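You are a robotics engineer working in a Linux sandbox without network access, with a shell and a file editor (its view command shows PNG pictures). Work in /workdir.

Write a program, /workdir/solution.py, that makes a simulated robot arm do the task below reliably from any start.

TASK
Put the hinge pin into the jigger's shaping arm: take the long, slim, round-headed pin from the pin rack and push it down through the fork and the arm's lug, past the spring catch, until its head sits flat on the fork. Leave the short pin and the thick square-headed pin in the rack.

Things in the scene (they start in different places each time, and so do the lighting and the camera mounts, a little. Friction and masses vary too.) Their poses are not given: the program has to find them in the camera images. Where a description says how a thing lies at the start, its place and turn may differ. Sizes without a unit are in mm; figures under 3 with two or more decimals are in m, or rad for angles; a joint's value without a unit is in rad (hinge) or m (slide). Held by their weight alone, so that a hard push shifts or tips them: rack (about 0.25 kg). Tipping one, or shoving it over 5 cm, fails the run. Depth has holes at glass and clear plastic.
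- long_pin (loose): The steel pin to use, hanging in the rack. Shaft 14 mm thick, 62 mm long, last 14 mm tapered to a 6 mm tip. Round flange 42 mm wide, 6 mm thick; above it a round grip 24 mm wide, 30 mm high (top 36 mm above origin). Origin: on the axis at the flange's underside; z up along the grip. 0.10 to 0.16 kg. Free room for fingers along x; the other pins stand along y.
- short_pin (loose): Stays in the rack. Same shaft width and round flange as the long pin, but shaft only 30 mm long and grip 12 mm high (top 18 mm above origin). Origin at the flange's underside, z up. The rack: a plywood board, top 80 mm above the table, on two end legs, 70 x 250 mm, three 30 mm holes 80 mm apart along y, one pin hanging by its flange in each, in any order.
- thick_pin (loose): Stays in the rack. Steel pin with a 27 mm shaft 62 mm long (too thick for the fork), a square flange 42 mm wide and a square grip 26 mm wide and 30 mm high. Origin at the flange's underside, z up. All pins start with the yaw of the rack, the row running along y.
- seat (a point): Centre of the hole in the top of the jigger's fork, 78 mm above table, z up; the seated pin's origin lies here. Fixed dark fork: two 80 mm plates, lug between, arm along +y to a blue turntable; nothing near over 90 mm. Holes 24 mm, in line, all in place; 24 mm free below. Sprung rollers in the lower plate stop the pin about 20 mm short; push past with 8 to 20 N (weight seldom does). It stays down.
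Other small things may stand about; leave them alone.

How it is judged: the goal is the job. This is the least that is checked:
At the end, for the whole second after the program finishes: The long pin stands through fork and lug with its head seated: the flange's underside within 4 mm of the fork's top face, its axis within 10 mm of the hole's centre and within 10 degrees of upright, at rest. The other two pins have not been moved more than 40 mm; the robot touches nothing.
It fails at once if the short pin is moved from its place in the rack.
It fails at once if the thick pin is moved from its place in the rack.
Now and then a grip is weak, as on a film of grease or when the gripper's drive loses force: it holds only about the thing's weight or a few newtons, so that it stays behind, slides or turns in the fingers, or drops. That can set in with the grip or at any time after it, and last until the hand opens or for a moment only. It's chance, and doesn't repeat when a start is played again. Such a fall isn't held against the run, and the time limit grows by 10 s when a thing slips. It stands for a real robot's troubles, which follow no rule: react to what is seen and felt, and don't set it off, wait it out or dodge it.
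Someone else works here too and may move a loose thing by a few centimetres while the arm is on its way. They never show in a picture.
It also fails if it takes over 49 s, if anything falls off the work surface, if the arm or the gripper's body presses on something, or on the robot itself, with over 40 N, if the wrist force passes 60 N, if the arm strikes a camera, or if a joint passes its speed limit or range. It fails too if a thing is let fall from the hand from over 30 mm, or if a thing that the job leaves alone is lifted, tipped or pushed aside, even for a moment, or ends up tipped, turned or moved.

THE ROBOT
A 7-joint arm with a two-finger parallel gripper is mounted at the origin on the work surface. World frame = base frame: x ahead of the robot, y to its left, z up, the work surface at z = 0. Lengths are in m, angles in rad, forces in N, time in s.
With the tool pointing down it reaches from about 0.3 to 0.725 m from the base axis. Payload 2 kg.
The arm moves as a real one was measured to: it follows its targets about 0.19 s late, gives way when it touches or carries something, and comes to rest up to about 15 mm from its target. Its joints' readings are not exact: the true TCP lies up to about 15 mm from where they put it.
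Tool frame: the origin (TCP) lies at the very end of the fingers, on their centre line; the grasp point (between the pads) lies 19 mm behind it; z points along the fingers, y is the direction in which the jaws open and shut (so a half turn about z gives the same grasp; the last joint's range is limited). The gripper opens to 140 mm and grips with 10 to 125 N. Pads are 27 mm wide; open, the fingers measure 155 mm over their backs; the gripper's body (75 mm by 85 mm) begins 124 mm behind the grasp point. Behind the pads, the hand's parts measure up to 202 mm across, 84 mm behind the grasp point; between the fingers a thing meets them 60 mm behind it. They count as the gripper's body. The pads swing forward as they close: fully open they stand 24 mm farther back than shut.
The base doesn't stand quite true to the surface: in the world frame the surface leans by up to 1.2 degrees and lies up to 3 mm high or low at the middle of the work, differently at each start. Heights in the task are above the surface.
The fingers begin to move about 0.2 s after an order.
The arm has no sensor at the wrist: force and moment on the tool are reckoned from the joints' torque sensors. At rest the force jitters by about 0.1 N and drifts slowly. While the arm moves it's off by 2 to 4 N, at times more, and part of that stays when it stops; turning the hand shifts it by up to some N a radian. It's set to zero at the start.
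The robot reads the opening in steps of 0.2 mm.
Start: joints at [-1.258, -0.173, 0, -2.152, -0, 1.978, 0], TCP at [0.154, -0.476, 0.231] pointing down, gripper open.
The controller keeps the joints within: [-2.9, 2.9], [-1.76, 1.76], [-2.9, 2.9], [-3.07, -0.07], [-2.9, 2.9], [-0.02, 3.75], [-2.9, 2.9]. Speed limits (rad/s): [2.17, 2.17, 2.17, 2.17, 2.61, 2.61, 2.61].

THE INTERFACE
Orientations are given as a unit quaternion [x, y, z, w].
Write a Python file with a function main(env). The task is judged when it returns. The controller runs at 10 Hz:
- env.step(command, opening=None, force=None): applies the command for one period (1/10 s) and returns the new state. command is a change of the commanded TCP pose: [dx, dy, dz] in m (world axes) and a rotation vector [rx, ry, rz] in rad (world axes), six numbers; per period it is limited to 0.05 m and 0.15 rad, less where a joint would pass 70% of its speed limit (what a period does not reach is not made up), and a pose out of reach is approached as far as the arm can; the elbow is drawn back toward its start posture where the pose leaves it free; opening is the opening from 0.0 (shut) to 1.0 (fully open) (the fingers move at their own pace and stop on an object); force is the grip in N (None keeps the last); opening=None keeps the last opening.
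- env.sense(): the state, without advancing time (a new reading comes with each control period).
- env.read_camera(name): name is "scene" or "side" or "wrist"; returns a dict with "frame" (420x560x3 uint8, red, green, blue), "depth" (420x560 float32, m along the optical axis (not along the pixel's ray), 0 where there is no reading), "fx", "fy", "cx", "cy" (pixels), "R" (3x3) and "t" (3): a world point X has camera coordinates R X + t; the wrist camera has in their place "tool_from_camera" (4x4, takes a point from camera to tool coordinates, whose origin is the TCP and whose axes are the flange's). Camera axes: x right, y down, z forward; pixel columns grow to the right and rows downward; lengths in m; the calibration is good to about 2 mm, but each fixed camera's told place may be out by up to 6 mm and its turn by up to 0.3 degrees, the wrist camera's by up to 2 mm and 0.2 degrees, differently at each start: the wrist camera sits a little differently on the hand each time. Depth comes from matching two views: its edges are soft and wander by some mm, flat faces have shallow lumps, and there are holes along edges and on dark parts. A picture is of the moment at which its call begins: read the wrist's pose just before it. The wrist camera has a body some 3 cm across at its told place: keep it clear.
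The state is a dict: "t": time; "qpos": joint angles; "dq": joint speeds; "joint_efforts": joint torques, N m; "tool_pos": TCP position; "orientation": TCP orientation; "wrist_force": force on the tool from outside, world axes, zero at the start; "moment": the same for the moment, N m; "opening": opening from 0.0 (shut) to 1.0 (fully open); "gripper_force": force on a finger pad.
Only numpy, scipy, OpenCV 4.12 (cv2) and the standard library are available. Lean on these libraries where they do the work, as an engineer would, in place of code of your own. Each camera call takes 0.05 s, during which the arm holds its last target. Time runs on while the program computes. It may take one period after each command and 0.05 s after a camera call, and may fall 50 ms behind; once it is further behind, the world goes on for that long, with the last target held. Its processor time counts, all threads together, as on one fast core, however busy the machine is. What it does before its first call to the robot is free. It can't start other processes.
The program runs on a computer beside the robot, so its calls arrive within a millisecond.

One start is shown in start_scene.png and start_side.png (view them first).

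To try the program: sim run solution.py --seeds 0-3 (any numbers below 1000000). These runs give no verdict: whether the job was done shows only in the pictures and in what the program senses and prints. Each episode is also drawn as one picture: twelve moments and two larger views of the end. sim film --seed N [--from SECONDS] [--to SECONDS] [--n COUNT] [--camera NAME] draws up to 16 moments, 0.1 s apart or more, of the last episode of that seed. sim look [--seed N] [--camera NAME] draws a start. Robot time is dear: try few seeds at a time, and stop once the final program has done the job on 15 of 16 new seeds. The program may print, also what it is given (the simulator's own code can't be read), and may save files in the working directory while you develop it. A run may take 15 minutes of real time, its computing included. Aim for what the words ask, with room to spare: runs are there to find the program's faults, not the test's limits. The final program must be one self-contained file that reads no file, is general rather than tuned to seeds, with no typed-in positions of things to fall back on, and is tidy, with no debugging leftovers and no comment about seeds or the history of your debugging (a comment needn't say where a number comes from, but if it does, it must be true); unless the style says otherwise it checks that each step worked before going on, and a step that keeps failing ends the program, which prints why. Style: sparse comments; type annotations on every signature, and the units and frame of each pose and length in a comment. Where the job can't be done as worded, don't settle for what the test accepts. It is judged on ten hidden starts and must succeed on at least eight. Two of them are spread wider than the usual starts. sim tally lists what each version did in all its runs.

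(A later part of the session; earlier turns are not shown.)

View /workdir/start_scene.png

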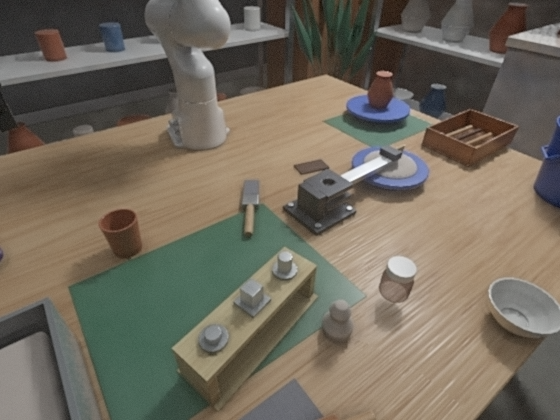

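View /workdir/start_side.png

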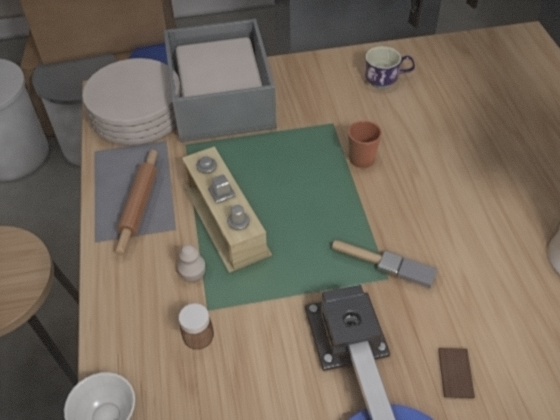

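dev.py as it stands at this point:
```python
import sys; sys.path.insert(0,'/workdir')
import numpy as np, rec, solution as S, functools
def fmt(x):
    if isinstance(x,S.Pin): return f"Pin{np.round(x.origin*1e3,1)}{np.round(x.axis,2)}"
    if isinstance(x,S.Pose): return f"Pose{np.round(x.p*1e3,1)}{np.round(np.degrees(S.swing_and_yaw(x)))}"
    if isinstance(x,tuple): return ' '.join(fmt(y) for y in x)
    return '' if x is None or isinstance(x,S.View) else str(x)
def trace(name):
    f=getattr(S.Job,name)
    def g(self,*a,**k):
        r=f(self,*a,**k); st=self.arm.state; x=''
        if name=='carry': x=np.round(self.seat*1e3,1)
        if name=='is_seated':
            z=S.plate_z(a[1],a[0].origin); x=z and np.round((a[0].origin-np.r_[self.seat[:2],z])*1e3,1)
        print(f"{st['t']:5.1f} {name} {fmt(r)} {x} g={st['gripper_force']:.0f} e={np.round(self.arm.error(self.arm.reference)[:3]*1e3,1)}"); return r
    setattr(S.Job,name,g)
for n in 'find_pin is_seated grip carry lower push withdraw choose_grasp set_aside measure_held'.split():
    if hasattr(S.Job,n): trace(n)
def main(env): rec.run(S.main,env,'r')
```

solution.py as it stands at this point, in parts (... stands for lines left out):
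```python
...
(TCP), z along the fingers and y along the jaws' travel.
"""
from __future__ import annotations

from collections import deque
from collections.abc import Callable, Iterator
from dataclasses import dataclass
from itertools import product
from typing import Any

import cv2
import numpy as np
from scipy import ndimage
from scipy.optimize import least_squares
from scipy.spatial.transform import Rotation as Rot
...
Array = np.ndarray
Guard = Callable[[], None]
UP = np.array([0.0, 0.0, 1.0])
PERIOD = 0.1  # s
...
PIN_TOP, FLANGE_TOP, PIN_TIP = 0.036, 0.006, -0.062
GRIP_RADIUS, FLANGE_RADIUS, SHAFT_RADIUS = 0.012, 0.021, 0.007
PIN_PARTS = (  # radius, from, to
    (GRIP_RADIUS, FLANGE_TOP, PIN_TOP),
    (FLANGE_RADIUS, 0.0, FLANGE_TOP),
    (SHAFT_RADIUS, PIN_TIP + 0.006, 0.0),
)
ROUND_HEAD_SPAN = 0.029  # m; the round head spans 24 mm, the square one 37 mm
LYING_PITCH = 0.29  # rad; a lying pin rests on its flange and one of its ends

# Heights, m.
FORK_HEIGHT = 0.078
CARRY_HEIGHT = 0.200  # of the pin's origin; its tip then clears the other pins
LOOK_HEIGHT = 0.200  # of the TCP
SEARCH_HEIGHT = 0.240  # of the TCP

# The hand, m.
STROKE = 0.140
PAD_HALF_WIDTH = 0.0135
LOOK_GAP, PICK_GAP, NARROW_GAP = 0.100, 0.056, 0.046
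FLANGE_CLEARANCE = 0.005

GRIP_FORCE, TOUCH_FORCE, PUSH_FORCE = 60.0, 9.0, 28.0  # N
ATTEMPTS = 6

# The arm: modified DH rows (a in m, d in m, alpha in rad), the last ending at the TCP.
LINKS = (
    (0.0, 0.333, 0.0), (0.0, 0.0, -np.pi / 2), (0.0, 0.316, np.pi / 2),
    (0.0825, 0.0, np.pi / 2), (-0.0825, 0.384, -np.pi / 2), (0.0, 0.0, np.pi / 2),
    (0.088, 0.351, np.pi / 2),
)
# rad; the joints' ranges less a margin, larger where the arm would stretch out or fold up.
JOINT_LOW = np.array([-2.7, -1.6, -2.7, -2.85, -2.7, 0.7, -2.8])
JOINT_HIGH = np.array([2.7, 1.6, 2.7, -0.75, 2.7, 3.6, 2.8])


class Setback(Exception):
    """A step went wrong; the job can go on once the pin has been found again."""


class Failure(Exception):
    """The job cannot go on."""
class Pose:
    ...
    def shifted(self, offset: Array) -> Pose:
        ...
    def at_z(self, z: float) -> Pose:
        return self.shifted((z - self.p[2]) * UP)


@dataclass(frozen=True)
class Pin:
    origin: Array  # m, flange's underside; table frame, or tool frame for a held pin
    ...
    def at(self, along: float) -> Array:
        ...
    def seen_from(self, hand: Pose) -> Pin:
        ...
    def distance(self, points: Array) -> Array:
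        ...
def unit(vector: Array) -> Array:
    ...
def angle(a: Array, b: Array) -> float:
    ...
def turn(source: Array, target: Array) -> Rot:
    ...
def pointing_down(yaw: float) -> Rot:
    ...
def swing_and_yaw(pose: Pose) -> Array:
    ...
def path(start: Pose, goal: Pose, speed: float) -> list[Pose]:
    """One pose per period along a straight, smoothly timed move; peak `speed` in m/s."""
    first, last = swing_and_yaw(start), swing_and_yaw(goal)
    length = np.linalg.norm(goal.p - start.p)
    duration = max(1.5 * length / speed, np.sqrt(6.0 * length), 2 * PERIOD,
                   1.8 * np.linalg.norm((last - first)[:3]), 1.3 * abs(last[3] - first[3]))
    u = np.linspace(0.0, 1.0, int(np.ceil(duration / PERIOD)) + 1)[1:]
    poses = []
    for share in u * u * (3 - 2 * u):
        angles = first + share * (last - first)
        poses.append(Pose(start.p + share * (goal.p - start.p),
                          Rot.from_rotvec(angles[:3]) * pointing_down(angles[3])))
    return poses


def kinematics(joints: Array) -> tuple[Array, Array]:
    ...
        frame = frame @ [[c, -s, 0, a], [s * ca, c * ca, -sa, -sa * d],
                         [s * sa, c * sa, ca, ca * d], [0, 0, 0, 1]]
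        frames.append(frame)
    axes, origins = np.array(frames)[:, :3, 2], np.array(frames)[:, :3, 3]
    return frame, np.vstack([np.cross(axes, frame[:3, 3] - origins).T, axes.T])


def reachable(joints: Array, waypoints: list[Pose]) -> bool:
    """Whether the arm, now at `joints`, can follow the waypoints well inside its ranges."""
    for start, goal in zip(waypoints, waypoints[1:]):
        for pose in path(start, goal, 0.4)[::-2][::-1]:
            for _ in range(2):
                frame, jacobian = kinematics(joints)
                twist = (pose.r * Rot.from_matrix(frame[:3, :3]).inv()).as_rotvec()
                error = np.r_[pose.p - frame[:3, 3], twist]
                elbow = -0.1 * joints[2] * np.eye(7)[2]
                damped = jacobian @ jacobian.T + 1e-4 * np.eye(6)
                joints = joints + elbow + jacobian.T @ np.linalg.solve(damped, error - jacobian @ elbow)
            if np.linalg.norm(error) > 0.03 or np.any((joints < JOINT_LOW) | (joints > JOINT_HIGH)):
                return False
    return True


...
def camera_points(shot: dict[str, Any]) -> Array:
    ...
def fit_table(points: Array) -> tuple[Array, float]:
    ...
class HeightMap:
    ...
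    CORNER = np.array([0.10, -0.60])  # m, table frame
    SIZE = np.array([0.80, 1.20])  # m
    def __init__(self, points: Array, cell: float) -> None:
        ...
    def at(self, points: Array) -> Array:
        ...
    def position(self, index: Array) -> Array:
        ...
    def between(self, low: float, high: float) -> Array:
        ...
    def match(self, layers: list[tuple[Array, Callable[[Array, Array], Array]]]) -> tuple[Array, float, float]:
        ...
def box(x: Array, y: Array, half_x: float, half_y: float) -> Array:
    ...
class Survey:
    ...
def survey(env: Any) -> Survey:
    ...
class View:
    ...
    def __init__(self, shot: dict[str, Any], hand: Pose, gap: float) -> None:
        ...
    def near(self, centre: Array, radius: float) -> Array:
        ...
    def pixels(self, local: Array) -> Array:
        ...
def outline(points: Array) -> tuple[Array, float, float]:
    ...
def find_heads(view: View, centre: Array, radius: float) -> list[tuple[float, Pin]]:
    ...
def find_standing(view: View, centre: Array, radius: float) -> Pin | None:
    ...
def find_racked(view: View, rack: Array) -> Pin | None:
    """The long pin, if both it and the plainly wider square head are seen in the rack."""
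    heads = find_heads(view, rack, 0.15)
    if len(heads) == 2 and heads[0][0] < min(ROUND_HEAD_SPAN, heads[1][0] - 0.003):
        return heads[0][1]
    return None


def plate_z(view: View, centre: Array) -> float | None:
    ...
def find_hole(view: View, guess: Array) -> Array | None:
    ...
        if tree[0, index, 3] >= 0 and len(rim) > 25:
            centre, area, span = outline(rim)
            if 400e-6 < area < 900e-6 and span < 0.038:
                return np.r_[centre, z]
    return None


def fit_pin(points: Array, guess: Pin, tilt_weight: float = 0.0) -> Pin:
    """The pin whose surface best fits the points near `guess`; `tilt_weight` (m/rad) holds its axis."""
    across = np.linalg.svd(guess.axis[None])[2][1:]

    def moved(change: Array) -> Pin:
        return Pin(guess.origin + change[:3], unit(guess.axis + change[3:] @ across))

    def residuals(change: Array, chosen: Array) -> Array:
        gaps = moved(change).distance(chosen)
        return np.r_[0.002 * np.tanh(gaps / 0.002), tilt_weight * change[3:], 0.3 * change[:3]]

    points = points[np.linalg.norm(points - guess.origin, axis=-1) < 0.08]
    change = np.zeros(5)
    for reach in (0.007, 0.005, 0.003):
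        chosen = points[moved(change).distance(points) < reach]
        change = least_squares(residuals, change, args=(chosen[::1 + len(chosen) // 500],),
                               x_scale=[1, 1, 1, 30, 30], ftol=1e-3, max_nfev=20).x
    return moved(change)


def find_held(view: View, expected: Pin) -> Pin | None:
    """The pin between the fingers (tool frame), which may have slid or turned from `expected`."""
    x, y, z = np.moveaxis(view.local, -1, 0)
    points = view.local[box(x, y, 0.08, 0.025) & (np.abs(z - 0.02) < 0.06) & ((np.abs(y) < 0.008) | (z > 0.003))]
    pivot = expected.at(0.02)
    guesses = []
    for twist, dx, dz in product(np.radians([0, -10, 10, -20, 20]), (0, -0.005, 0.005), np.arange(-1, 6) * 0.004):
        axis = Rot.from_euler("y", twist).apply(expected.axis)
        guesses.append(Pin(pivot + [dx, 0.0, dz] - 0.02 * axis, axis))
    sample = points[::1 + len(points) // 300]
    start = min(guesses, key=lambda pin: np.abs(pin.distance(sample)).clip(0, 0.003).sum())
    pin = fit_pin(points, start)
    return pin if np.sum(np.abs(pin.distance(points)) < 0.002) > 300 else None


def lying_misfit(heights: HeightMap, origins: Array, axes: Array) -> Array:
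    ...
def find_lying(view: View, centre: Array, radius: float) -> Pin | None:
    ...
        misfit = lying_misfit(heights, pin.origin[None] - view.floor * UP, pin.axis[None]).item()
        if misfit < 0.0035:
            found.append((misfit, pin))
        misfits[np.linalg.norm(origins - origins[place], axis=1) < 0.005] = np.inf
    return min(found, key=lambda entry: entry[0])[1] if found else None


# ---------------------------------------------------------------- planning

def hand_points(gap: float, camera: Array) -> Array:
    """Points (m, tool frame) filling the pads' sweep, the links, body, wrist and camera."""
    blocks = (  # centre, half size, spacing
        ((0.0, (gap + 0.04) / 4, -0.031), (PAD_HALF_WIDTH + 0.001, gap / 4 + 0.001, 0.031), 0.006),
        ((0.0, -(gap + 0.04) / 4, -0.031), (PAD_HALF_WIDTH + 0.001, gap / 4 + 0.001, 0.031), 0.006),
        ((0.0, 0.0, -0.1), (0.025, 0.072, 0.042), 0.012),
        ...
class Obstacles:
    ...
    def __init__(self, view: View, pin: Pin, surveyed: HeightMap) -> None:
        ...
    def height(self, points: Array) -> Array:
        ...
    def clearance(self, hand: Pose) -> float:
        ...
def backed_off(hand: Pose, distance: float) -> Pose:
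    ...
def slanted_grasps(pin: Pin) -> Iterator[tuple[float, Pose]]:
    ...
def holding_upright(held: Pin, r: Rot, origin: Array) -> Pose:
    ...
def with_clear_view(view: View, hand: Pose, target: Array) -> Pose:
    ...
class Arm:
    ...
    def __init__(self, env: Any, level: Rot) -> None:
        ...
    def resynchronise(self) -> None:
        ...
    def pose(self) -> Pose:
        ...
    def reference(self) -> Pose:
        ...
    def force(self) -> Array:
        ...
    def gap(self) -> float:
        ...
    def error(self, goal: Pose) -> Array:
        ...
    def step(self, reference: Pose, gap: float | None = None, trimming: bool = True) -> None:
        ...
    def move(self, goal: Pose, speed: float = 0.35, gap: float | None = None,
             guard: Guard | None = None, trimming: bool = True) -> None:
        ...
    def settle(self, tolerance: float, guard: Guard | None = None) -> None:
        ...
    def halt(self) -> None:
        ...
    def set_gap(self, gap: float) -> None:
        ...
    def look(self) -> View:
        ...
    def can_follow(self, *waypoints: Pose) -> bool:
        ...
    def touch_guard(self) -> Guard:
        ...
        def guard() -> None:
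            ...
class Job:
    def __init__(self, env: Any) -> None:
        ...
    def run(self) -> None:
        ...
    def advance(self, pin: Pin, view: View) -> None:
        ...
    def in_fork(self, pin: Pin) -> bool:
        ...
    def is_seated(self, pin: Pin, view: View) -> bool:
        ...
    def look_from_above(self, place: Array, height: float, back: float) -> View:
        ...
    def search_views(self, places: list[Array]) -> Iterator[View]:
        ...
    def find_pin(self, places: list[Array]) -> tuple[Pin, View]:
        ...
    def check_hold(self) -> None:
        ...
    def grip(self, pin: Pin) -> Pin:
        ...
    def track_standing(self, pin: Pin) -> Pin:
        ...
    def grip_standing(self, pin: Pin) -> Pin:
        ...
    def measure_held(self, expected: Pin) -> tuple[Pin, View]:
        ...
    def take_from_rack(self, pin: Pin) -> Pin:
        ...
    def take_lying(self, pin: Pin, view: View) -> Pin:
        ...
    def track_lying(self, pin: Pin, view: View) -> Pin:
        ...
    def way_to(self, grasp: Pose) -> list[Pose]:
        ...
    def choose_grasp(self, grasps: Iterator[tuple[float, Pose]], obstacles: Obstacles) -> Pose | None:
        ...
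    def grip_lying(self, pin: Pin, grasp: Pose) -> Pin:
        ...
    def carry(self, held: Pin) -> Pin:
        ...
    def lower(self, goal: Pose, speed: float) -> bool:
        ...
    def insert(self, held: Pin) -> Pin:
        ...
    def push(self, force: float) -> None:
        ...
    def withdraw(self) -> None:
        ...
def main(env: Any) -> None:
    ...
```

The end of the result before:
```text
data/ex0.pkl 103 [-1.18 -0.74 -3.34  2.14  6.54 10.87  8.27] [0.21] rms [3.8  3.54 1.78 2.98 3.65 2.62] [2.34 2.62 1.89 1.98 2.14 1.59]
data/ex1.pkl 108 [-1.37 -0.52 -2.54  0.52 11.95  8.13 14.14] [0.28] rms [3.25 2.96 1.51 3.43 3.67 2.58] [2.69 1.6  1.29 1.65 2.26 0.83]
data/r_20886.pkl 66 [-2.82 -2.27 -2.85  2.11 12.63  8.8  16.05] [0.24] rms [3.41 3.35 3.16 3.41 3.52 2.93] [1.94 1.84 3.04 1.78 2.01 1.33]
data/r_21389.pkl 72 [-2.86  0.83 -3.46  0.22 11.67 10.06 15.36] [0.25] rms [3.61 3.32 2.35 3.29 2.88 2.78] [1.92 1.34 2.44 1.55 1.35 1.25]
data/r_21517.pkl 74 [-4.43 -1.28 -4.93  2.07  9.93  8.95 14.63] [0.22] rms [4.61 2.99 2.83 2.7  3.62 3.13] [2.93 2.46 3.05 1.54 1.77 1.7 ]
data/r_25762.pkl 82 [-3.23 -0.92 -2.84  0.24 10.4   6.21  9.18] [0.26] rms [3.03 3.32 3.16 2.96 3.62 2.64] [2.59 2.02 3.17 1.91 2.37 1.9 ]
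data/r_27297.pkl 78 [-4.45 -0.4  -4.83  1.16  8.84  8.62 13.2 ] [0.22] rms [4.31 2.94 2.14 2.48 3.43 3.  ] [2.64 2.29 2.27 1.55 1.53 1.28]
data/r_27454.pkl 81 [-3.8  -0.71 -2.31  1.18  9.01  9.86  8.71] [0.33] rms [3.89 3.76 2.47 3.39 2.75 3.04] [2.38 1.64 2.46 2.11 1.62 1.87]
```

```bash
cd /workdir; python3 - <<'E'
s=open('solution.py').read()
def rep(a,b):
    global s
    assert s.count(a)==1,(s.count(a),a); s=s.replace(a,b)
rep("LOOK_GAP, PICK_GAP, NARROW_GAP = 0.100, 0.056, 0.046","LOOK_GAP, PICK_GAP, NARROW_GAP = 0.100, 0.056, 0.042")
rep("JOINT_HIGH = np.array([2.7, 1.6, 2.7, -0.75, 2.7, 3.6, 2.8])\n","""JOINT_HIGH = np.array([2.7, 1.6, 2.7, -0.75, 2.7, 3.6, 2.8])
JOINT_STICTION = np.array([0.0, 0.0, 0.0, 0.0, 0.009, 0.009, 0.011])  # rad that friction holds a joint back
""")
rep("1.3 * abs(last[3] - first[3])","1.1 * abs(last[3] - first[3])")
rep('''def reachable(''','''def joint_change(joints: Array, jacobian: Array, motion: Array) -> Array:
    """Joint motion (rad) for a small TCP motion (m, rad), with the elbow drawn back as the controller does."""
    elbow = -0.03 * joints[2] * np.eye(7)[2]
    damped = jacobian @ jacobian.T + 1e-4 * np.eye(6)
    return elbow + jacobian.T @ np.linalg.solve(damped, motion - jacobian @ elbow)


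def reachable(''')
rep('''                twist = (pose.r * Rot.from_matrix(frame[:3, :3]).inv()).as_rotvec()
                error = np.r_[pose.p - frame[:3, 3], twist]
                elbow = -0.1 * joints[2] * np.eye(7)[2]
                damped = jacobian @ jacobian.T + 1e-4 * np.eye(6)
                joints = joints + elbow + jacobian.T @ np.linalg.solve(damped, error - jacobian @ elbow)
''','''                error = Pose(frame[:3, 3], Rot.from_matrix(frame[:3, :3])).motion_to(pose)
                joints = joints + joint_change(joints, jacobian, error)
''')
rep('''        return self.shifted((z - self.p[2]) * UP)
''','''        return self.shifted((z - self.p[2]) * UP)

    def motion_to(self, goal: Pose) -> Array:
        """Translation (m) and rotation vector (rad), in the table frame's axes."""
        return np.r_[goal.p - self.p, (goal.r * self.r.inv()).as_rotvec()]
''')
rep('''    heads = find_heads(view, rack, 0.15)
    if len(heads) == 2 and heads[0][0] < min(ROUND_HEAD_SPAN, heads[1][0] - 0.003):
        return heads[0][1]
    return None''','''    for (span, pin), (other_span, other) in combinations(find_heads(view, rack, 0.2), 2):
        holes_apart = np.linalg.norm(pin.origin - other.origin) / RACK_PITCH
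        in_one_row = min(abs(holes_apart - 1), abs(holes_apart - 2)) < 0.2
        if in_one_row and span < min(ROUND_HEAD_SPAN, other_span - 0.003):
            return pin
    return None''')
rep("from itertools import product","from itertools import combinations, product")
rep("LYING_PITCH =","RACK_PITCH = 0.080  # m between the rack's holes\nLYING_PITCH =")
s=s[:s.index("# ---------------------------------------------------------------- planning")]
s+='''# ---------------------------------------------------------------- planning

def hand_points(camera: Array) -> Array:
    """Points (m, tool frame) filling the narrowly open pads' sweep, the links, body, wrist and camera."""
    pad = (PAD_HALF_WIDTH + 0.001, NARROW_GAP / 4 + 0.001, 0.031)
    blocks = (  # centre, half size, spacing
        ((0.0, NARROW_GAP / 4 + 0.01, -0.031), pad, 0.006),
        ((0.0, -NARROW_GAP / 4 - 0.01, -0.031), pad, 0.006),
        ((0.0, 0.0, -0.1), (0.025, 0.072, 0.042), 0.012),
        ((0.0, 0.0, -0.19), (0.05, 0.055, 0.055), 0.025),
        ((0.0, 0.0, -0.33), (0.085, 0.085, 0.09), 0.04),
        (camera, (0.03, 0.03, 0.03), 0.02),
    )
    return np.vstack([
        np.add(centre, list(product(*(np.linspace(-h, h, int(2 * h / spacing) + 2) for h in half))))
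        for centre, half, spacing in blocks])


def backed_off(hand: Pose, distance: float) -> Pose:
    return hand.shifted(hand.r.apply([0.0, 0.0, -distance]))


class Obstacles:
    """Everything but the long pin, from a wrist view and, where that is blind, from the survey."""

    def __init__(self, view: View, pin: Pin, surveyed: HeightMap) -> None:
        around = view.near(pin.origin, 0.08)
        on_pin = np.zeros(around.shape, np.uint8)
        on_pin[around] = pin.distance(view.points[around]) < 0.003
        others = cv2.dilate(on_pin | view.is_hand, np.ones((7, 7), np.uint8)) == 0
        self.seen = HeightMap(view.points[others] - view.floor * UP, 0.003)
        self.surveyed, self.floor = surveyed, view.floor
        self.hand = hand_points(view.shot["tool_from_camera"][:3, 3])

    def admit(self, hand: Pose) -> bool:
        """Whether the hand can come to this pose along its fingers without touching anything."""
        for distance in np.linspace(0.0, APPROACH, 4):
            points = hand.r.apply(self.hand) + backed_off(hand, distance).p
            seen, surveyed = self.seen.at(points), self.surveyed.at(points)
            below = np.where(seen > -0.5, seen, np.where(surveyed > 0.03, surveyed, 0.0))
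            if np.any(points[:, 2] - self.floor < below + 0.001):
                return False
        return True

    def bare_places(self) -> Array:
        """x and y (m) of places, well within reach, with bare table all around."""
        room = ndimage.distance_transform_edt(ndimage.binary_closing(self.seen.between(-0.5, 0.006)))
        places = self.seen.position(10 * np.argwhere(room[::10, ::10] * self.seen.cell > 0.06))
        return places[np.abs(np.linalg.norm(places, axis=1) - 0.52) < 0.14]


def grasp_across(pin: Pin, along: float, depth: float, slant: float, side: int) -> Pose:
    """Hand pose on a lying pin: TCP `depth` (m) below its axis, fingers at `slant` to its tip's direction."""
    jaws = unit(np.cross(pin.axis, UP))
    below = np.cross(pin.axis, jaws)
    fingers = np.sin(slant) * below - np.cos(slant) * pin.axis
    return Pose(pin.at(along) + depth * below,
                Rot.from_matrix(np.c_[np.cross(side * jaws, fingers), side * jaws, fingers]))


def slanted_grasps(pin: Pin) -> Iterator[tuple[float, Pose]]:
    """Cost and pose of the grasps of a lying pin's head from which it can be turned upright."""
    for slant, depth, side in product(np.radians(np.arange(30, 66, 5)), (0.008, 0.005, 0.002), (-1, 1)):
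        grasp = grasp_across(pin, FLANGE_TOP + 0.004 + PAD_HALF_WIDTH * np.sin(slant), depth, slant, side)
        tilt = angle(grasp.r.apply(UP), -UP)
        # A camera on the shaft's side ends up low, and must still look down on the fork's hole.
        camera_low = grasp.r.apply([1.0, 0.0, 0.0]) @ pin.axis > 0
        if tilt < np.radians(56) and not (camera_low and slant > np.radians(41)):
            yield slant ** 2 + 0.6 * tilt ** 2 - 60 * depth, grasp


def plain_grasps(pin: Pin) -> Iterator[tuple[float, Pose]]:
    """Cost and pose of the grasps, on head or shaft, that are good only for moving a lying pin."""
    for along, slant, depth, side in product((0.025, -0.02, -0.03, -0.04), np.radians([70, 90, 110]),
                                             (0.008, 0.004), (-1, 1)):
        grasp = grasp_across(pin, along, depth, slant, side)
        yield 10 * abs(along) + angle(grasp.r.apply(UP), -UP) ** 2 - 60 * depth, grasp


def holding_upright(held: Pin, r: Rot, origin: Array) -> Pose:
    """The hand pose nearest to `r` that stands the held pin (tool frame) upright at `origin`."""
    r = turn(r.apply(held.axis), UP) * r
    return Pose(origin - r.apply(held.origin), r)


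def slant_of(held: Pin) -> float:
    """Angle (rad) between the fingers and a held pin's shaft."""
    return angle(held.axis, -UP)


def with_clear_view(view: View, hand: Pose, target: Array, radius: float) -> Pose:
    """`hand`, moved sideways until neither it nor its load hides anything within `radius` (m) of `target`."""
    hidden = cv2.dilate(np.uint8(view.is_hand | (view.height > 0.125)), np.ones((5, 5), np.uint8))
    bearings = np.linspace(0.0, 2 * np.pi, 24)
    ring = radius * np.c_[np.cos(bearings), np.sin(bearings), np.zeros(24)]
    to_tool = hand.r.as_matrix()
    disc = (target + np.vstack([ring, ring * 0.66, ring * 0.33]) - hand.p) @ to_tool
    steps = np.arange(-18, 19) * 0.01
    offsets = np.array(list(product(steps, steps, [0.0])))
    pixels = view.pixels(disc - (offsets @ to_tool)[:, None])
    offsets = offsets[~ndimage.map_coordinates(hidden, pixels, order=0, cval=1).any(axis=1)]
    if not len(offsets):
        raise Failure("the hand hides the fork from every side")
    return hand.shifted(offsets[np.linalg.norm(offsets, axis=1).argmin()])


# ---------------------------------------------------------------- motion

class Arm:
    """Follows reference poses, making up for the offsets that friction and load leave."""

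    def __init__(self, env: Any, level: Rot) -> None:
        self.env, self.level = env, level
        self.state = env.sense()
        self.tilt_error = Rot.identity()  # from the read to the true orientation
        self.ordered_gap = self.gap  # m
        self.resynchronise()

    def resynchronise(self) -> None:
        """Take the present pose as the commanded one."""
        self.command = Pose(self.pose.p, self.tilt_error.inv() * self.pose.r)
        self.references = deque([self.pose] * 4, maxlen=4)
        self.trim = np.zeros(6)  # m and rad
        self.turning = np.zeros(7)  # -1 to 1: the way each joint was last driven

    @property
    def pose(self) -> Pose:
        return Pose(self.level.apply(self.state["tool_pos"]),
                    self.tilt_error * self.level * Rot.from_quat(self.state["orientation"]))

    @property
    def reference(self) -> Pose:
        return self.references[-1]

    @property
    def force(self) -> Array:
        """N, on the tool, table frame."""
        return self.level.apply(self.state["wrist_force"])

    @property
    def gap(self) -> float:
        """m between the pads."""
        return self.state["opening"] * STROKE

    def step(self, reference: Pose, in_contact: bool = False) -> None:
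        """One period toward `reference`; in contact, the position is left to give way."""
        joints = np.array(self.state["qpos"])
        jacobian = kinematics(joints)[1]
        if not in_contact:
            change = joint_change(joints, jacobian, self.reference.motion_to(reference))
            self.turning = np.clip(self.turning + change / 0.002, -1.0, 1.0)
        offset = self.trim + jacobian @ (JOINT_STICTION * self.turning)
        command = Pose(reference.p + offset[:3], self.tilt_error.inv() * Rot.from_rotvec(offset[3:]) * reference.r)
        motion = self.level.inv().apply(self.command.motion_to(command).reshape(2, 3)).ravel()
        self.state = self.env.step(motion, opening=self.ordered_gap / STROKE, force=GRIP_FORCE)
        self.command = command
        self.references.append(reference)
        # The arm runs two and a quarter periods behind its reference.
        pace = self.references[0].motion_to(self.references[1])
        error = self.pose.motion_to(self.references[1]) - 0.25 * pace
        limits, gains = np.repeat([0.006, 0.03], 3), np.repeat([0.0 if in_contact else 0.25, 0.15], 3)
        self.trim += gains * error.clip(-limits, limits) / (1.0 + np.linalg.norm(pace / limits) ** 2 / 4)

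    def move(self, goal: Pose, speed: float = 0.35, gap: float | None = None, guard: Guard | None = None) -> None:
        """Go straight to `goal` at up to `speed` (m/s), opening to `gap` (m) on the way."""
        self.ordered_gap = gap or self.ordered_gap
        for pose in path(self.reference, goal, speed):
            self.step(pose)
            if guard:
                guard()

    def settle(self, tolerance: float, guard: Guard | None = None) -> None:
        """Wait until the TCP rests within `tolerance` (m) of the reference, or as near as it gets."""
        goal = self.reference
        for _ in range(2):
            for count in range(8):
                before = self.pose.p
                self.step(goal)
                if guard:
                    guard()
                if count and max(np.linalg.norm(self.pose.p - at) for at in (goal.p, before)) < tolerance:
                    return
            if np.linalg.norm(self.pose.p - goal.p) < 0.015:
                return
            # The controller has cut some commands short, and does not make up for that.
            self.resynchronise()
            self.move(goal, 0.2, guard=guard)
        raise Failure("the arm does not reach its target")

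    def halt(self) -> None:
        """Bring the reference back to where the hand is, which also takes the load off a contact."""
        for pose in path(self.reference, Pose(self.pose.p, self.reference.r), 0.35):
            self.step(pose, in_contact=True)

    def set_gap(self, gap: float) -> None:
        self.ordered_gap = gap
        for _ in range(5):
            self.step(self.reference, in_contact=True)

    def look(self) -> View:
        self.state = self.env.sense()
        view = View(self.env.read_camera("wrist"), self.pose, self.gap)
        self.tilt_error = view.correction * self.tilt_error
        return view

    def can_follow(self, *waypoints: Pose) -> bool:
        return reachable(np.array(self.state["qpos"]), [self.pose, *waypoints])

    def touch_guard(self) -> Guard:
        """A guard that stops the arm when the force on the tool departs from its present value."""
        unloaded = self.force

        def guard() -> None:
            if np.linalg.norm(self.force - unloaded) > TOUCH_FORCE:
                self.halt()
                raise Setback("the hand touched something")
        return guard


# ---------------------------------------------------------------- the job

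class Job:
    def __init__(self, env: Any) -> None:
        self.scene = survey(env)
        self.arm = Arm(env, self.scene.level)
        self.floor = self.arm.look().floor  # m, z of the surface
        self.seat = np.r_[self.scene.fork, self.floor + FORK_HEIGHT]  # m, centre of the fork's hole
        self.regrips = 0
        yaws = (self.scene.rack_yaw - np.pi / 2, self.scene.rack_yaw + np.pi / 2)
        self.across_rack = min(map(pointing_down, yaws), key=lambda r: (r * self.arm.pose.r.inv()).magnitude())

    def run(self) -> None:
        pin, view = self.find_pin([self.scene.rack])
        for _ in range(ATTEMPTS):
            try:
                self.advance(pin, view)
            except Setback as setback:
                print(f"Setback at {self.arm.state['t']:.1f} s: {setback}.")
            self.withdraw()
            pin, view = self.find_pin([self.arm.pose.p[:2], self.scene.rack, self.seat[:2]])
            if self.is_seated(pin, view):
                print("The long pin is seated in the fork.")
                return
        raise Failure(f"the pin is not seated after {ATTEMPTS} attempts")

    def advance(self, pin: Pin, view: View) -> None:
        """Bring the pin, wherever it is, as far toward its seat as one grip allows."""
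        if self.in_fork(pin):
            self.grip_standing(pin, self.upright_hand())
            self.push()
            return
        held = self.take_from_rack(pin) if pin.axis[2] > 0.9 else self.take_lying(pin, view)
        # A steeply slanted hand would twist under the push, so it leaves the pin on the catch.
        if held and slant_of(self.insert(held)) < np.radians(50):
            self.push()

    def in_fork(self, pin: Pin) -> bool:
        return bool(pin.axis[2] > 0.9 and np.linalg.norm(pin.origin[:2] - self.seat[:2]) < 0.025)

    def is_seated(self, pin: Pin, view: View) -> bool:
        z = plate_z(view, pin.origin)
        return self.in_fork(pin) and z is not None and abs(pin.origin[2] - z) < 0.002

    def upright_hand(self) -> Rot:
        """Pointing down, at the present yaw as far as the last joint's range comfortably allows."""
        hand = self.arm.reference
        bearing = np.arctan2(hand.p[1], hand.p[0])
        return pointing_down(np.clip(swing_and_yaw(hand)[3], bearing - 2.2, bearing + 2.2))

    def withdraw(self) -> None:
        """Let go and back away, until the fingertips are above everything near."""
        arm = self.arm
        low = arm.pose.p[2] < self.floor + 0.07
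        if arm.ordered_gap == 0.0:
            arm.set_gap(NARROW_GAP if low else PICK_GAP)
        if arm.pose.r.apply(UP)[2] > -0.95:
            arm.move(backed_off(arm.reference, APPROACH), 0.25)
        arm.move(arm.reference.at_z(max(arm.reference.p[2], self.floor + CLEAR_HEIGHT)), 0.3)
        arm.step(arm.reference)

    # Finding the pin

    def look_from_above(self, place: Array, height: float, r: Rot) -> View:
        """Look down on `place` (m, x and y) with the TCP at `height` (m), a little out of the camera's way."""
        target = place[:2] + r.apply([0.03, 0.0, 0.0])[:2]
        reach = np.linalg.norm(target)
        self.arm.move(Pose(np.r_[target * np.clip(reach, 0.36, 0.70) / reach, self.floor + height], r), 0.45, LOOK_GAP)
        self.arm.settle(0.012)
        view = self.arm.look()
        self.floor = view.floor
        return view

    def search_views(self, places: list[Array]) -> Iterator[View]:
        hand = self.arm.pose
        if np.linalg.norm(hand.p[:2] - places[0]) < 0.01:
            yield self.arm.look()
            if hand.r.apply(UP)[2] > -0.95:
                yield self.look_from_above(places[0], CLEAR_HEIGHT, self.upright_hand())
        visited: list[Array] = []
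        for offset, place in product(([0.0, 0.0], [-0.16, -0.06], [0.16, -0.06], [-0.1, 0.16]), places):
            if all(np.linalg.norm(place + offset - other) > 0.08 for other in visited):
                visited.append(place + offset)
                yield self.look_from_above(visited[-1], SEARCH_HEIGHT, self.across_rack)

    def find_pin(self, places: list[Array]) -> tuple[Pin, View]:
        """Look at and around `places` (m, x and y) for the pin: in the fork, in the rack or fallen."""
        for view in self.search_views(places):
            pin = (find_standing(view, self.seat, 0.025) or find_racked(view, self.scene.rack)
                   or find_lying(view, view.hand.p, 0.35))
            if pin:
                return pin, view
        raise Failure("the long pin is nowhere to be seen")

    def track_standing(self, pin: Pin) -> Pin:
        for _ in range(3):
            found = find_standing(self.arm.look(), pin.origin, 0.06)
            if found:
                return found
        raise Setback("the pin is no longer where it was seen")

    def track_lying(self, pin: Pin) -> tuple[Pin, View]:
        for _ in range(3):
            view = self.arm.look()
            found = find_lying(view, pin.origin, 0.05)
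            if found:
                return found, view
        raise Setback("the fallen pin is no longer where it was seen")

    def measure_held(self, expected: Pin) -> tuple[Pin, View]:
        for _ in range(4):
            view = self.arm.look()
            held = find_held(view, expected)
            if held:
                return held, view
            self.arm.step(self.arm.reference)
            self.check_hold()
        raise Failure("something is between the fingers, but it does not look like the pin")

    # Taking the pin

    def check_hold(self) -> None:
        if self.arm.gap < 0.007:
            raise Setback("the pin has slipped out of the fingers")

    def grip(self, pin: Pin) -> Pin:
        """Close the hand on `pin` and return it in the tool frame, centred between the pads."""
        held = pin.seen_from(self.arm.pose)
        self.arm.set_gap(0.0)
        if not 0.007 < self.arm.gap < 0.03:
            raise Setback("the fingers did not close on the pin's head or shaft")
        return Pin(held.origin * [1, 0, 1], unit(held.axis * [1, 0, 1]))

    def grip_standing(self, pin: Pin, r: Rot) -> Pin:
        arm = self.arm
        for _ in range(4):
            above = Pose(pin.at(PIN_TOP + 0.022), r)
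            arm.move(above, gap=PICK_GAP + 0.01)
            arm.settle(0.004)
            pin = self.track_standing(pin)
            if np.linalg.norm(pin.origin[:2] - arm.pose.p[:2]) > 0.012:
                continue
            guard = arm.touch_guard()
            arm.move(Pose(pin.at(FLANGE_TOP + FLANGE_CLEARANCE), r), 0.1, PICK_GAP, guard)
            arm.settle(0.0025, guard)
            pin = self.track_standing(pin)
            if np.linalg.norm(pin.at(FLANGE_TOP + FLANGE_CLEARANCE) - arm.pose.p) < 0.005:
                return self.grip(pin)
            arm.move(arm.reference.at_z(above.p[2]))
        raise Setback("the hand could not be brought around the pin")

    def take_from_rack(self, pin: Pin) -> Pin:
        """Lift the pin out; if the grip proves weak on the way up, hang it back to grip afresh."""
        arm = self.arm
        held = self.grip_standing(pin, self.across_rack)
        home = arm.pose.p + arm.pose.r.apply(held.origin)
        arm.move(arm.reference.shifted((self.floor + CARRY_HEIGHT - home[2]) * UP), 0.2, guard=self.check_hold)
        now, _ = self.measure_held(held)
        slid = np.linalg.norm(now.at(PIN_TIP) - held.at(PIN_TIP)) > 0.009
        if (slid or arm.state["gripper_force"] < GRIP_FORCE / 2) and self.regrips < 2:
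            self.regrips += 1
            self.hang_back(now, home)
            raise Setback("the grip was weak, so the pin was hung back")
        return now

    def hang_back(self, held: Pin, home: Array) -> None:
        """Lower the pin until its origin is back at `home` (m)."""
        arm = self.arm
        goal = holding_upright(held, arm.reference.r, home + 0.003 * UP)
        arm.move(goal.shifted((0.01 - PIN_TIP) * UP), 0.2, guard=self.check_hold)
        arm.settle(0.004, self.check_hold)
        self.lower(goal, 0.12)
        if arm.pose.p[2] - goal.p[2] > 0.02:
            raise Failure("the pin does not go back into the rack")

    def take_lying(self, pin: Pin, view: View) -> Pin | None:
        """Pick up a fallen pin, or, if it lies awkwardly for that, just lay it in a better place."""
        local = pin.seen_from(view.hand).origin
        if view.hand.r.apply(UP)[2] > -0.95 or np.hypot(local[0] + 0.04, local[1]) > 0.12:
            r = self.upright_hand()
            self.look_from_above(pin.origin + r.apply([0.03, 0.0, 0.0]), CLEAR_HEIGHT, r)
            pin, view = self.track_lying(pin)
        obstacles = Obstacles(view, pin, self.scene.heights)
        grasp = self.choose_grasp(slanted_grasps(pin), obstacles)
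        if grasp:
            return self.grip_lying(pin, grasp, CARRY_HEIGHT)
        grasp = self.choose_grasp(plain_grasps(pin), obstacles)
        if grasp is None:
            raise Failure("the fallen pin lies where the hand cannot take it")
        self.set_aside(self.grip_lying(pin, grasp, CLEAR_HEIGHT), obstacles)
        return None

    def way_to(self, grasp: Pose) -> list[Pose]:
        near = backed_off(grasp, APPROACH)
        return [near.at_z(max(near.p[2], self.floor + CLEAR_HEIGHT)), near, grasp]

    def yaw_to(self, goal: Pose) -> float:
        return abs(swing_and_yaw(goal)[3] - swing_and_yaw(self.arm.reference)[3])

    def choose_grasp(self, grasps: Iterator[tuple[float, Pose]], obstacles: Obstacles) -> Pose | None:
        for _, grasp in sorted(grasps, key=lambda entry: entry[0] + 0.15 * self.yaw_to(entry[1])):
            if obstacles.admit(grasp) and self.arm.can_follow(*self.way_to(grasp)):
                return grasp
        return None

    def grip_lying(self, pin: Pin, grasp: Pose, height: float) -> Pin:
        """Take the pin with `grasp`, lift the TCP to `height` (m) and return the pin in the tool frame."""
        arm = self.arm
        high, near, _ = self.way_to(grasp)
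        arm.move(high, gap=NARROW_GAP)
        arm.step(high)
        guard = arm.touch_guard()
        arm.move(near, 0.25, guard=guard)
        arm.settle(0.004, guard)
        along = (grasp.p - pin.origin) @ pin.axis
        now = refit_lying(arm.look(), pin)
        if now is None:
            raise Setback("the fallen pin has moved")
        guard = arm.touch_guard()
        arm.move(grasp.shifted(now.at(along) - pin.at(along)), 0.09, guard=guard)
        arm.settle(0.0025, guard)
        held = self.grip(now)
        arm.move(arm.reference.at_z(self.floor + height), 0.3, guard=self.check_hold)
        return held

    def set_aside(self, held: Pin, obstacles: Obstacles) -> None:
        """Lay the pin on bare table, tip down, so that a slanted grasp can take it."""
        arm = self.arm
        hand = arm.reference
        axis = hand.r.apply(held.axis)
        heading = unit(axis * [1, 1, 0])
        tip_down = turn(axis, heading * np.cos(LYING_PITCH) + UP * np.sin(LYING_PITCH)) * hand.r
        options = list(product(obstacles.bare_places(), np.radians([0, 30, -30, 60, -60, 90, -90, 135, -135, 180])))
        for place, yaw in sorted(options, key=lambda o: np.linalg.norm(o[0] - hand.p[:2]) + 0.1 * abs(o[1]))[:300]:
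            r = Rot.from_euler("z", yaw) * tip_down
            pin = Pin(np.r_[place, self.floor + FLANGE_RADIUS + 0.002], r.apply(held.axis))
            pin = Pin(pin.at(0.012) * [1, 1, 0] + pin.origin[2] * UP, pin.axis)
            goal = Pose(pin.origin - r.apply(held.origin), r)
            side = np.sign(r.apply([0.0, 1.0, 0.0]) @ np.cross(pin.axis, UP))
            regrasp = grasp_across(pin, 0.02, 0.008, np.radians(40), side)
            high = goal.at_z(hand.p[2])
            if (obstacles.admit(goal) and obstacles.admit(regrasp)
                    and arm.can_follow(high, goal, *self.way_to(regrasp))):
                arm.move(high, guard=self.check_hold)
                arm.move(goal.shifted(0.015 * UP), 0.25, guard=self.check_hold)
                self.lower(goal, 0.06)
                return
        raise Failure("there is no room to lay the fallen pin down")

    # Putting the pin in

    def upright_over_fork(self, held: Pin, view: View) -> Pose:
        """A hand pose that holds the pin upright over the fork, and from which it can be put in."""
        arm = self.arm
        above = np.r_[self.seat[:2], self.floor + CARRY_HEIGHT]
        if slant_of(held) < 0.3:
            return holding_upright(held, self.upright_hand(), above)
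        upright = holding_upright(held, arm.reference.r, above).r
        hand = hand_points(view.shot["tool_from_camera"][:3, 3])
        for yaw in sorted(np.radians(np.arange(-160, 181, 20)), key=abs):
            pose = holding_upright(held, Rot.from_euler("z", yaw) * upright, above)
            seated = pose.shifted(self.seat - above)
            points = seated.r.apply(hand) + seated.p
            behind_pads = points[hand[:, 2] < -0.07]
            if (np.all(behind_pads[:, 2] - self.floor > self.scene.heights.at(behind_pads) + 0.01)
                    and arm.can_follow(with_clear_view(view, pose, self.seat, 0.036), seated)):
                return pose
        raise Failure("the arm cannot stand the pin over the fork with this grip")

    def carry(self, held: Pin) -> Pin:
        """Bring the pin upright over the fork, and measure both it and the hole from there."""
        held, view = self.measure_held(held)
        pose = self.upright_over_fork(held, view)
        for radius in (0.036, 0.05, 0.065):
            self.arm.move(with_clear_view(view, pose, self.seat, radius), guard=self.check_hold)
            self.arm.settle(0.01, self.check_hold)
            held, view = self.measure_held(held)
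            hole = find_hole(view, self.seat)
            if hole is not None:
                self.seat, self.floor = hole, view.floor
                return held
        raise Failure("the fork's hole cannot be made out")

    def lower(self, goal: Pose, speed: float) -> None:
        """Lower the held pin to `goal` at up to `speed` (m/s), stopping where it meets something."""
        unloaded = self.arm.force
        for pose in path(self.arm.reference, goal, speed) + [goal] * 2:
            self.arm.step(pose)
            self.check_hold()
            if self.arm.force[2] - unloaded[2] > 0.7 * TOUCH_FORCE:
                self.arm.halt()
                return

    def insert(self, held: Pin) -> Pin:
        """Put the pin into the hole, down to about the catch; returns it in the tool frame."""
        arm = self.arm
        for sideways in (0.0, 0.0, 0.007, -0.007):
            held = self.carry(held)
            aim = self.seat + sideways * unit(np.cross(arm.pose.r.apply([0.0, 1.0, 0.0]), UP))
            entry = holding_upright(held, arm.reference.r, aim + (0.012 - PIN_TIP) * UP)
            arm.move(entry, 0.2, guard=self.check_hold)
            arm.settle(0.0035, self.check_hold)
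            self.lower(entry.shifted(-0.05 * UP), 0.08)
            if entry.p[2] - arm.pose.p[2] > 0.035:
                return held
            print("The pin's tip missed the hole.")
            arm.move(arm.reference.at_z(entry.p[2] + 0.045), guard=self.check_hold)
        raise Failure("the pin does not go into the hole")

    def push(self) -> None:
        """Push down until the full force is held, giving way to side loads, then take the load off."""
        arm = self.arm
        unloaded, periods_loaded = arm.force, 0
        for _ in range(35):
            load = arm.force - unloaded
            periods_loaded = periods_loaded + 1 if load[2] > PUSH_FORCE else 0
            if periods_loaded == 3 or load[2] > PUSH_FORCE + 12:
                break
            aside = np.clip(0.0004 * (load[:2] - load[:2].clip(-2.0, 2.0)), -0.002, 0.002)
            down = 0.004 * np.clip((PUSH_FORCE + 4 - load[2]) / 8, 0.0, 1.0)
            arm.step(arm.reference.shifted(np.r_[aside, -down]), in_contact=True)
        arm.halt()


def main(env: Any) -> None:
    try:
        Job(env).run()
    except Failure as failure:
        print(f"Stopped: {failure}.")
'''
rep('''LOOK_HEIGHT = 0.200  # of the TCP
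SEARCH_HEIGHT = 0.240  # of the TCP''','''CLEAR_HEIGHT = 0.160  # of the TCP, above everything near
SEARCH_HEIGHT = 0.210  # of the TCP''')
rep("FLANGE_CLEARANCE = 0.005\n","FLANGE_CLEARANCE = 0.005  # from the fingertips down to the flange\nAPPROACH = 0.045  # straight run along the fingers into a grasp\n")
rep('''# ---------------------------------------------------------------- planning
''','''def refit_lying(view: View, pin: Pin) -> Pin | None:
    """A closer measurement of a lying pin, part of which the fingers may hide; None if it has moved."""
    points = view.points[view.near(pin.origin, 0.08) & (view.height > 0.008)]
    shifts = np.linspace(-0.008, 0.008, 5)
    now = best_fit(points, [Pin(pin.origin + shift, pin.axis) for shift in product(shifts, shifts, shifts[1:4])])
    return now if now and angle(now.axis, pin.axis) < 0.2 else None


# ---------------------------------------------------------------- planning
''')
rep('''def find_held(''','''def best_fit(points: Array, guesses: list[Pin]) -> Pin | None:
    """The best of the guesses, refined, if enough of the points lie on it."""
    sample = points[::1 + len(points) // 400]
    pin = fit_pin(points, min(guesses, key=lambda guess: np.abs(guess.distance(sample)).clip(0, 0.003).sum()))
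    return pin if np.sum(np.abs(pin.distance(points)) < 0.002) > 300 else None


def find_held(''')
rep('''    sample = points[::1 + len(points) // 300]
    start = min(guesses, key=lambda pin: np.abs(pin.distance(sample)).clip(0, 0.003).sum())
    pin = fit_pin(points, start)
    return pin if np.sum(np.abs(pin.distance(points)) < 0.002) > 300 else None
''','''    return best_fit(points, guesses)
''')
rep('''def fit_pin(points: Array, guess: Pin, tilt_weight: float = 0.0) -> Pin:
    """The pin whose surface best fits the points near `guess`; `tilt_weight` (m/rad) holds its axis."""''','''def fit_pin(points: Array, guess: Pin) -> Pin:
    """The pin whose surface best fits the points near `guess`."""''')
rep("tilt_weight * change[3:], 0.3 * change[:3]]","0.3 * change[:3], 0.003 * change[3:]]")
rep('''    points = view.local[box(x, y, 0.08, 0.025) & (np.abs(z - 0.02) < 0.06) & ((np.abs(y) < 0.008) | (z > 0.003))]
''','''    off_pads = (np.abs(y) < 0.008) | (z > 0.003) | (np.abs(x) > 0.017)
    points = view.local[box(x, y, 0.08, 0.025) & (np.abs(z - 0.02) < 0.06) & off_pads & ~(view.height < 0.125)]
''')
open('solution.py','w').write(s)
E
sed -i 's/self.arm.error(self.arm.reference)/self.arm.pose.motion_to(self.arm.reference)/; s/choose_grasp set_aside/choose_grasp grip_lying upright_over_fork hang_back set_aside/' dev.py
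cat > drop.py <<'E'
import sys; sys.path.insert(0,'/workdir')
import dev, rec, solution as S, numpy as np
class Drop(rec.Rec):
    """Test only: opens the hand once during the carry."""
    n=0; y=None
    def step(s,c,opening=None,force=None):
        st=s.s
        if s.n==0 and opening==0 and st['tool_pos'][2]>.19 and st['gripper_force']>30:
            if s.y is None:
                J=JOB[0]; a=J.scene.rack[1]+.11; s.y=a+np.random.default_rng(int(J.scene.rack[0]*1e4)).uniform(0,1)*(J.seat[1]-.06-a)
            if st['tool_pos'][1]>s.y-.04: s.n=1; print('DROP',st['t'])
        if 0<s.n<=2: s.n+=1; opening=.2
        return super().step(c,opening,force)
JOB=[]
def go(env):
    try: JOB[:]=[S.Job(env)]; JOB[0].run()
    except S.Failure as f: print('Stopped',f)
def main(env): rec.run(go,env,'x',Drop)
E
sim run drop.py --seeds 3-6
```

```text
seed 3: stopped at 28.80 s: the force at the wrist passed 60 N (28.8 s, 1.08 s of it while the program computed)
  peaks (forces smoothed over 0.04 s; joint_speed as a share of its limit): {'wrist_N': 61.07, 'joint_speed': 0.68}
  printed:
      2.3 find_pin Pin[ 423.3 -176.5   69.4][0. 0. 1.]   g=0 e=[ 8.6  1.7 -2.3]
      5.1 grip Pin[-0.8 -0.  11. ][-0.  0. -1.]  g=60 e=[-0.9 -0.  -0.9]
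      6.1 measure_held Pin[-0.1  1.1 11.9][ 0.   -0.01 -1.  ]   g=60 e=[-1.4 -0.  18.7]
      6.1 measure_held Pin[-0.7  1.2 12. ][ 0.01 -0.01 -1.  ]   g=60 e=[-1.5 -0.2 13.3]
      6.1 upright_over_fork Pose[553.3  66.6 202.6][  -1.   -1.    0. -108.]  g=60 e=[-1.5 -0.2 13.3]
    DROP 7.0583
    Setback at 7.6 s: the pin has slipped out of the fingers.
      8.4 withdraw   g=0 e=[ 3.2  4.6 -0.8]
     12.3 find_pin Pin[160.3  80.4  10.1][0.94 0.19 0.27]   g=0 e=[-2.4  5.7 -0.3]
     12.3 is_seated False None g=0 e=[-2.4  5.7 -0.3]
     13.7 choose_grasp Pose[180.3  86.2   7.4][-8. 43.  0. 11.]  g=0 e=[ 4.   2.5 -4.8]
     19.2 grip Pin[-13.6   0.   11.9][ 0.51 -0.   -0.86]  g=62 e=[-0.2  0.  -1.9]
     20.3 grip_lying Pin[-13.6   0.   11.9][ 0.51 -0.   -0.86]  g=61 e=[ 0.  -4.9 21.3]
     20.3 measure_held Pin[-15.    0.3  12.7][ 0.51  0.02 -0.86]   g=61 e=[ 0.  -4.9 21.3]
     20.3 upright_over_fork Pose[558.8  69.3 209.4][  5. -30.   0.  11.]  g=61 e=[ 0.  -4.9 21.3]
     23.0 measure_held Pin[-15.4   0.2  12.7][ 0.51  0.01 -0.86]   g=61 e=[ 9.2  0.5 -1.7]
     23.0 carry Pin[-15.4   0.2  12.7][ 0.51  0.01 -0.86] [554.9  64.9  69.7] g=61 e=[ 9.2  0.5 -1.7]
     25.4 lower   g=61 e=[-0.5 -0.5  0. ]
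     28.6 push   g=66 e=[-3.5  1.4 -0.8]
seed 4: ran (14.95 s, 0.55 s of it while the program computed)
  peaks (forces smoothed over 0.04 s; joint_speed as a share of its limit): {'wrist_N': 4.48, 'joint_speed': 0.49}
  printed:
      2.4 find_pin Pin[ 535.3 -270.8   87.7][0. 0. 1.]   g=0 e=[ 6.4 -3.   2.9]
      5.1 grip Pin[-2.1 -0.  10.9][ 0.01  0.   -1.  ]  g=60 e=[ 0.1  1.  -0.6]
      6.0 measure_held Pin[-2.   1.4 10.8][ 0.01 -0.01 -1.  ]   g=60 e=[-0.6  0.1 18.3]
      6.1 measure_held Pin[-2.3  1.5 10.9][ 0.01 -0.   -1.  ]   g=60 e=[-0.6  0.  11.8]
      6.1 upright_over_fork Pose[593.4  80.1 219. ][  -1.   -0.    0. -102.]  g=60 e=[-0.6  0.  11.8]
    DROP 7.1333
    Setback at 7.6 s: the pin has slipped out of the fingers.
      8.4 withdraw   g=0 e=[5.6 1.1 0.2]
      8.4 find_pin Pin[532.8 153.8  28.4][ 0.13 -0.95 -0.29]   g=0 e=[5.6 1.1 0.2]
      8.4 is_seated False None g=0 e=[5.6 1.1 0.2]
      8.4 choose_grasp   g=0 e=[5.6 1.1 0.2]
      8.4 choose_grasp Pose[529.9 175.   26.7][ -3.  -0.   0. -82.]  g=0 e=[5.6 1.1 0.2]
     12.7 grip Pin[21.2 -0.  -1.2][ 0.95 -0.    0.32]  g=60 e=[ 0.9  1.4 -0.3]
     13.7 grip_lying Pin[21.2 -0.  -1.2][ 0.95 -0.    0.32]  g=65 e=[-3.4 -0.4 18. ]
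    Stopped there is no room to lay the fallen pin down
    saved x_22950
seed 5: ran (34.93 s, 0.62 s of it while the program computed)
  peaks (forces smoothed over 0.04 s; joint_speed as a share of its limit): {'wrist_N': 30.85, 'joint_speed': 0.59}
  printed:
      2.3 find_pin Pin[ 439.1 -243.    81.4][0. 0. 1.]   g=0 e=[ 9.1 -0.3 -1.3]
      5.1 grip Pin[-0.4 -0.  11.5][-0.  0. -1.]  g=60 e=[-1.5  0.6 -1.1]
    Setback at 5.8 s: the pin has slipped out of the fingers.
      6.6 withdraw   g=0 e=[2.4 2.5 0.8]
      6.6 find_pin Pin[ 439.3 -242.4   81.3][0. 0. 1.]   g=0 e=[2.4 2.5 0.8]
      6.6 is_seated False [-8.820e+01 -4.099e+02 -2.000e-01] g=0 e=[2.4 2.5 0.8]
      9.2 grip Pin[ 0.4 -0.  11.8][-0.  0. -1.]  g=60 e=[-0.1 -0.3 -1.2]
     10.2 measure_held Pin[-0.2  0.8 11.8][-0.01 -0.02 -1.  ]   g=60 e=[-0.8  0.5 16.8]
     10.2 measure_held Pin[-0.3  0.2 11.8][ 0.   -0.03 -1.  ]   g=60 e=[-0.8  0.5 11.5]
     10.2 upright_over_fork Pose[527.3 167.3 213.9][ -0.  -1.   0. -96.]  g=60 e=[-0.8  0.5 11.5]
    DROP 11.5917
    Setback at 12.1 s: the pin has slipped out of the fingers.
     12.9 withdraw   g=0 e=[-1.6  0.5 -1.3]
     12.9 find_pin Pin[391.8 271.   21.1][ 0.7  -0.66  0.27]   g=0 e=[-1.6  0.5 -1.3]
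     12.9 is_seated False None g=0 e=[-1.6  0.5 -1.3]
     14.3 choose_grasp Pose[405.9 260.2  17.9][ 27.  28.   0. 137.]  g=0 e=[ 0.2  2.7 -1.9]
     22.4 grip Pin[15.9  0.  11.8][-0.58  0.   -0.81]  g=61 e=[ 0.4 -0.7 -1.6]
     23.5 grip_lying Pin[15.9  0.  11.8][-0.58  0.   -0.81]  g=60 e=[-1.1 -4.6 20.5]
     23.5 measure_held Pin[16.   0.3 11.2][-0.58 -0.01 -0.81]   g=60 e=[-1.1 -4.6 20.5]
     23.5 upright_over_fork Pose[532.1 163.  220. ][-25. -26.   0. 137.]  g=60 e=[-1.1 -4.6 20.5]
     26.1 measure_held Pin[16.6 -1.2 11. ][-0.59  0.   -0.8 ]   g=61 e=[ 4.7 -0.3  4.2]
     26.1 carry Pin[16.6 -1.2 11. ][-0.59  0.   -0.8 ] [541.2 168.9  83.2] g=61 e=[ 4.7 -0.3  4.2]
     28.5 lower   g=61 e=[ 4.4  2.3 -0.2]
     31.9 push   g=61 e=[-0.6  1.3 -0.7]
     33.6 withdraw   g=0 e=[-5.4  0.8  4.9]
     33.6 find_pin Pin[539.9 171.2  82.4][0. 0. 1.]   g=0 e=[-5.4  0.8  4.9]
     33.6 is_seated True [-1.3  2.3 -0.3] g=0 e=[-5.4  0.8  4.9]
    The long pin is seated in the fork.
    saved x_25354
seed 6: ran (15.75 s, 0.55 s of it while the program computed)
  peaks (forces smoothed over 0.04 s; joint_speed as a share of its limit): {'wrist_N': 3.84, 'joint_speed': 0.46}
  printed:
      2.8 find_pin Pin[ 659.8 -215.4   91.3][0. 0. 1.]   g=0 e=[ 8.9 -0.5  3.9]
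      5.5 grip Pin[-0.5 -0.  11.8][ 0.  0. -1.]  g=60 e=[ 0.5 -0.4 -0.9]
      6.5 measure_held Pin[-0.  -0.9 11.6][ 0.    0.03 -1.  ]   g=60 e=[ 0.7  0.2 14.2]
      6.6 measure_held Pin[-0.  -0.3 11.6][ 0.01  0.01 -1.  ]   g=60 e=[0.5 0.1 9.3]
      6.6 upright_over_fork Pose[497.3 147.6 224.5][  -0.    1.    0. -102.]  g=60 e=[0.5 0.1 9.3]
    DROP 7.9417
    Setback at 8.4 s: the pin has slipped out of the fingers.
      9.2 withdraw   g=0 e=[-1.3  4.1 -1. ]
      9.2 find_pin Pin[408.3 206.9  34. ][ 0.12 -0.95 -0.3 ]   g=0 e=[-1.3  4.1 -1. ]
      9.2 is_seated False None g=0 e=[-1.3  4.1 -1. ]
      9.2 choose_grasp   g=0 e=[-1.3  4.1 -1. ]
      9.2 choose_grasp Pose[404.3 237.7  35.3][ -3.  -0.   0. -83.]  g=0 e=[-1.3  4.1 -1. ]
     13.4 grip Pin[31.6 -0.   1.4][ 0.95 -0.    0.32]  g=62 e=[ 0.2 -0.5  0.6]
     14.4 grip_lying Pin[31.6 -0.   1.4][ 0.95 -0.    0.32]  g=62 e=[-3.5  1.8 18.1]
    Stopped there is no room to lay the fallen pin down
    saved x_25685
seed 3 drawn, picture: /workdir/pics/film_29_3.png
seed 4 drawn, picture: /workdir/pics/film_29_4.png
seed 5 drawn, picture: /workdir/pics/film_29_5.png
seed 6 drawn, picture: /workdir/pics/film_29_6.png
4 run
```

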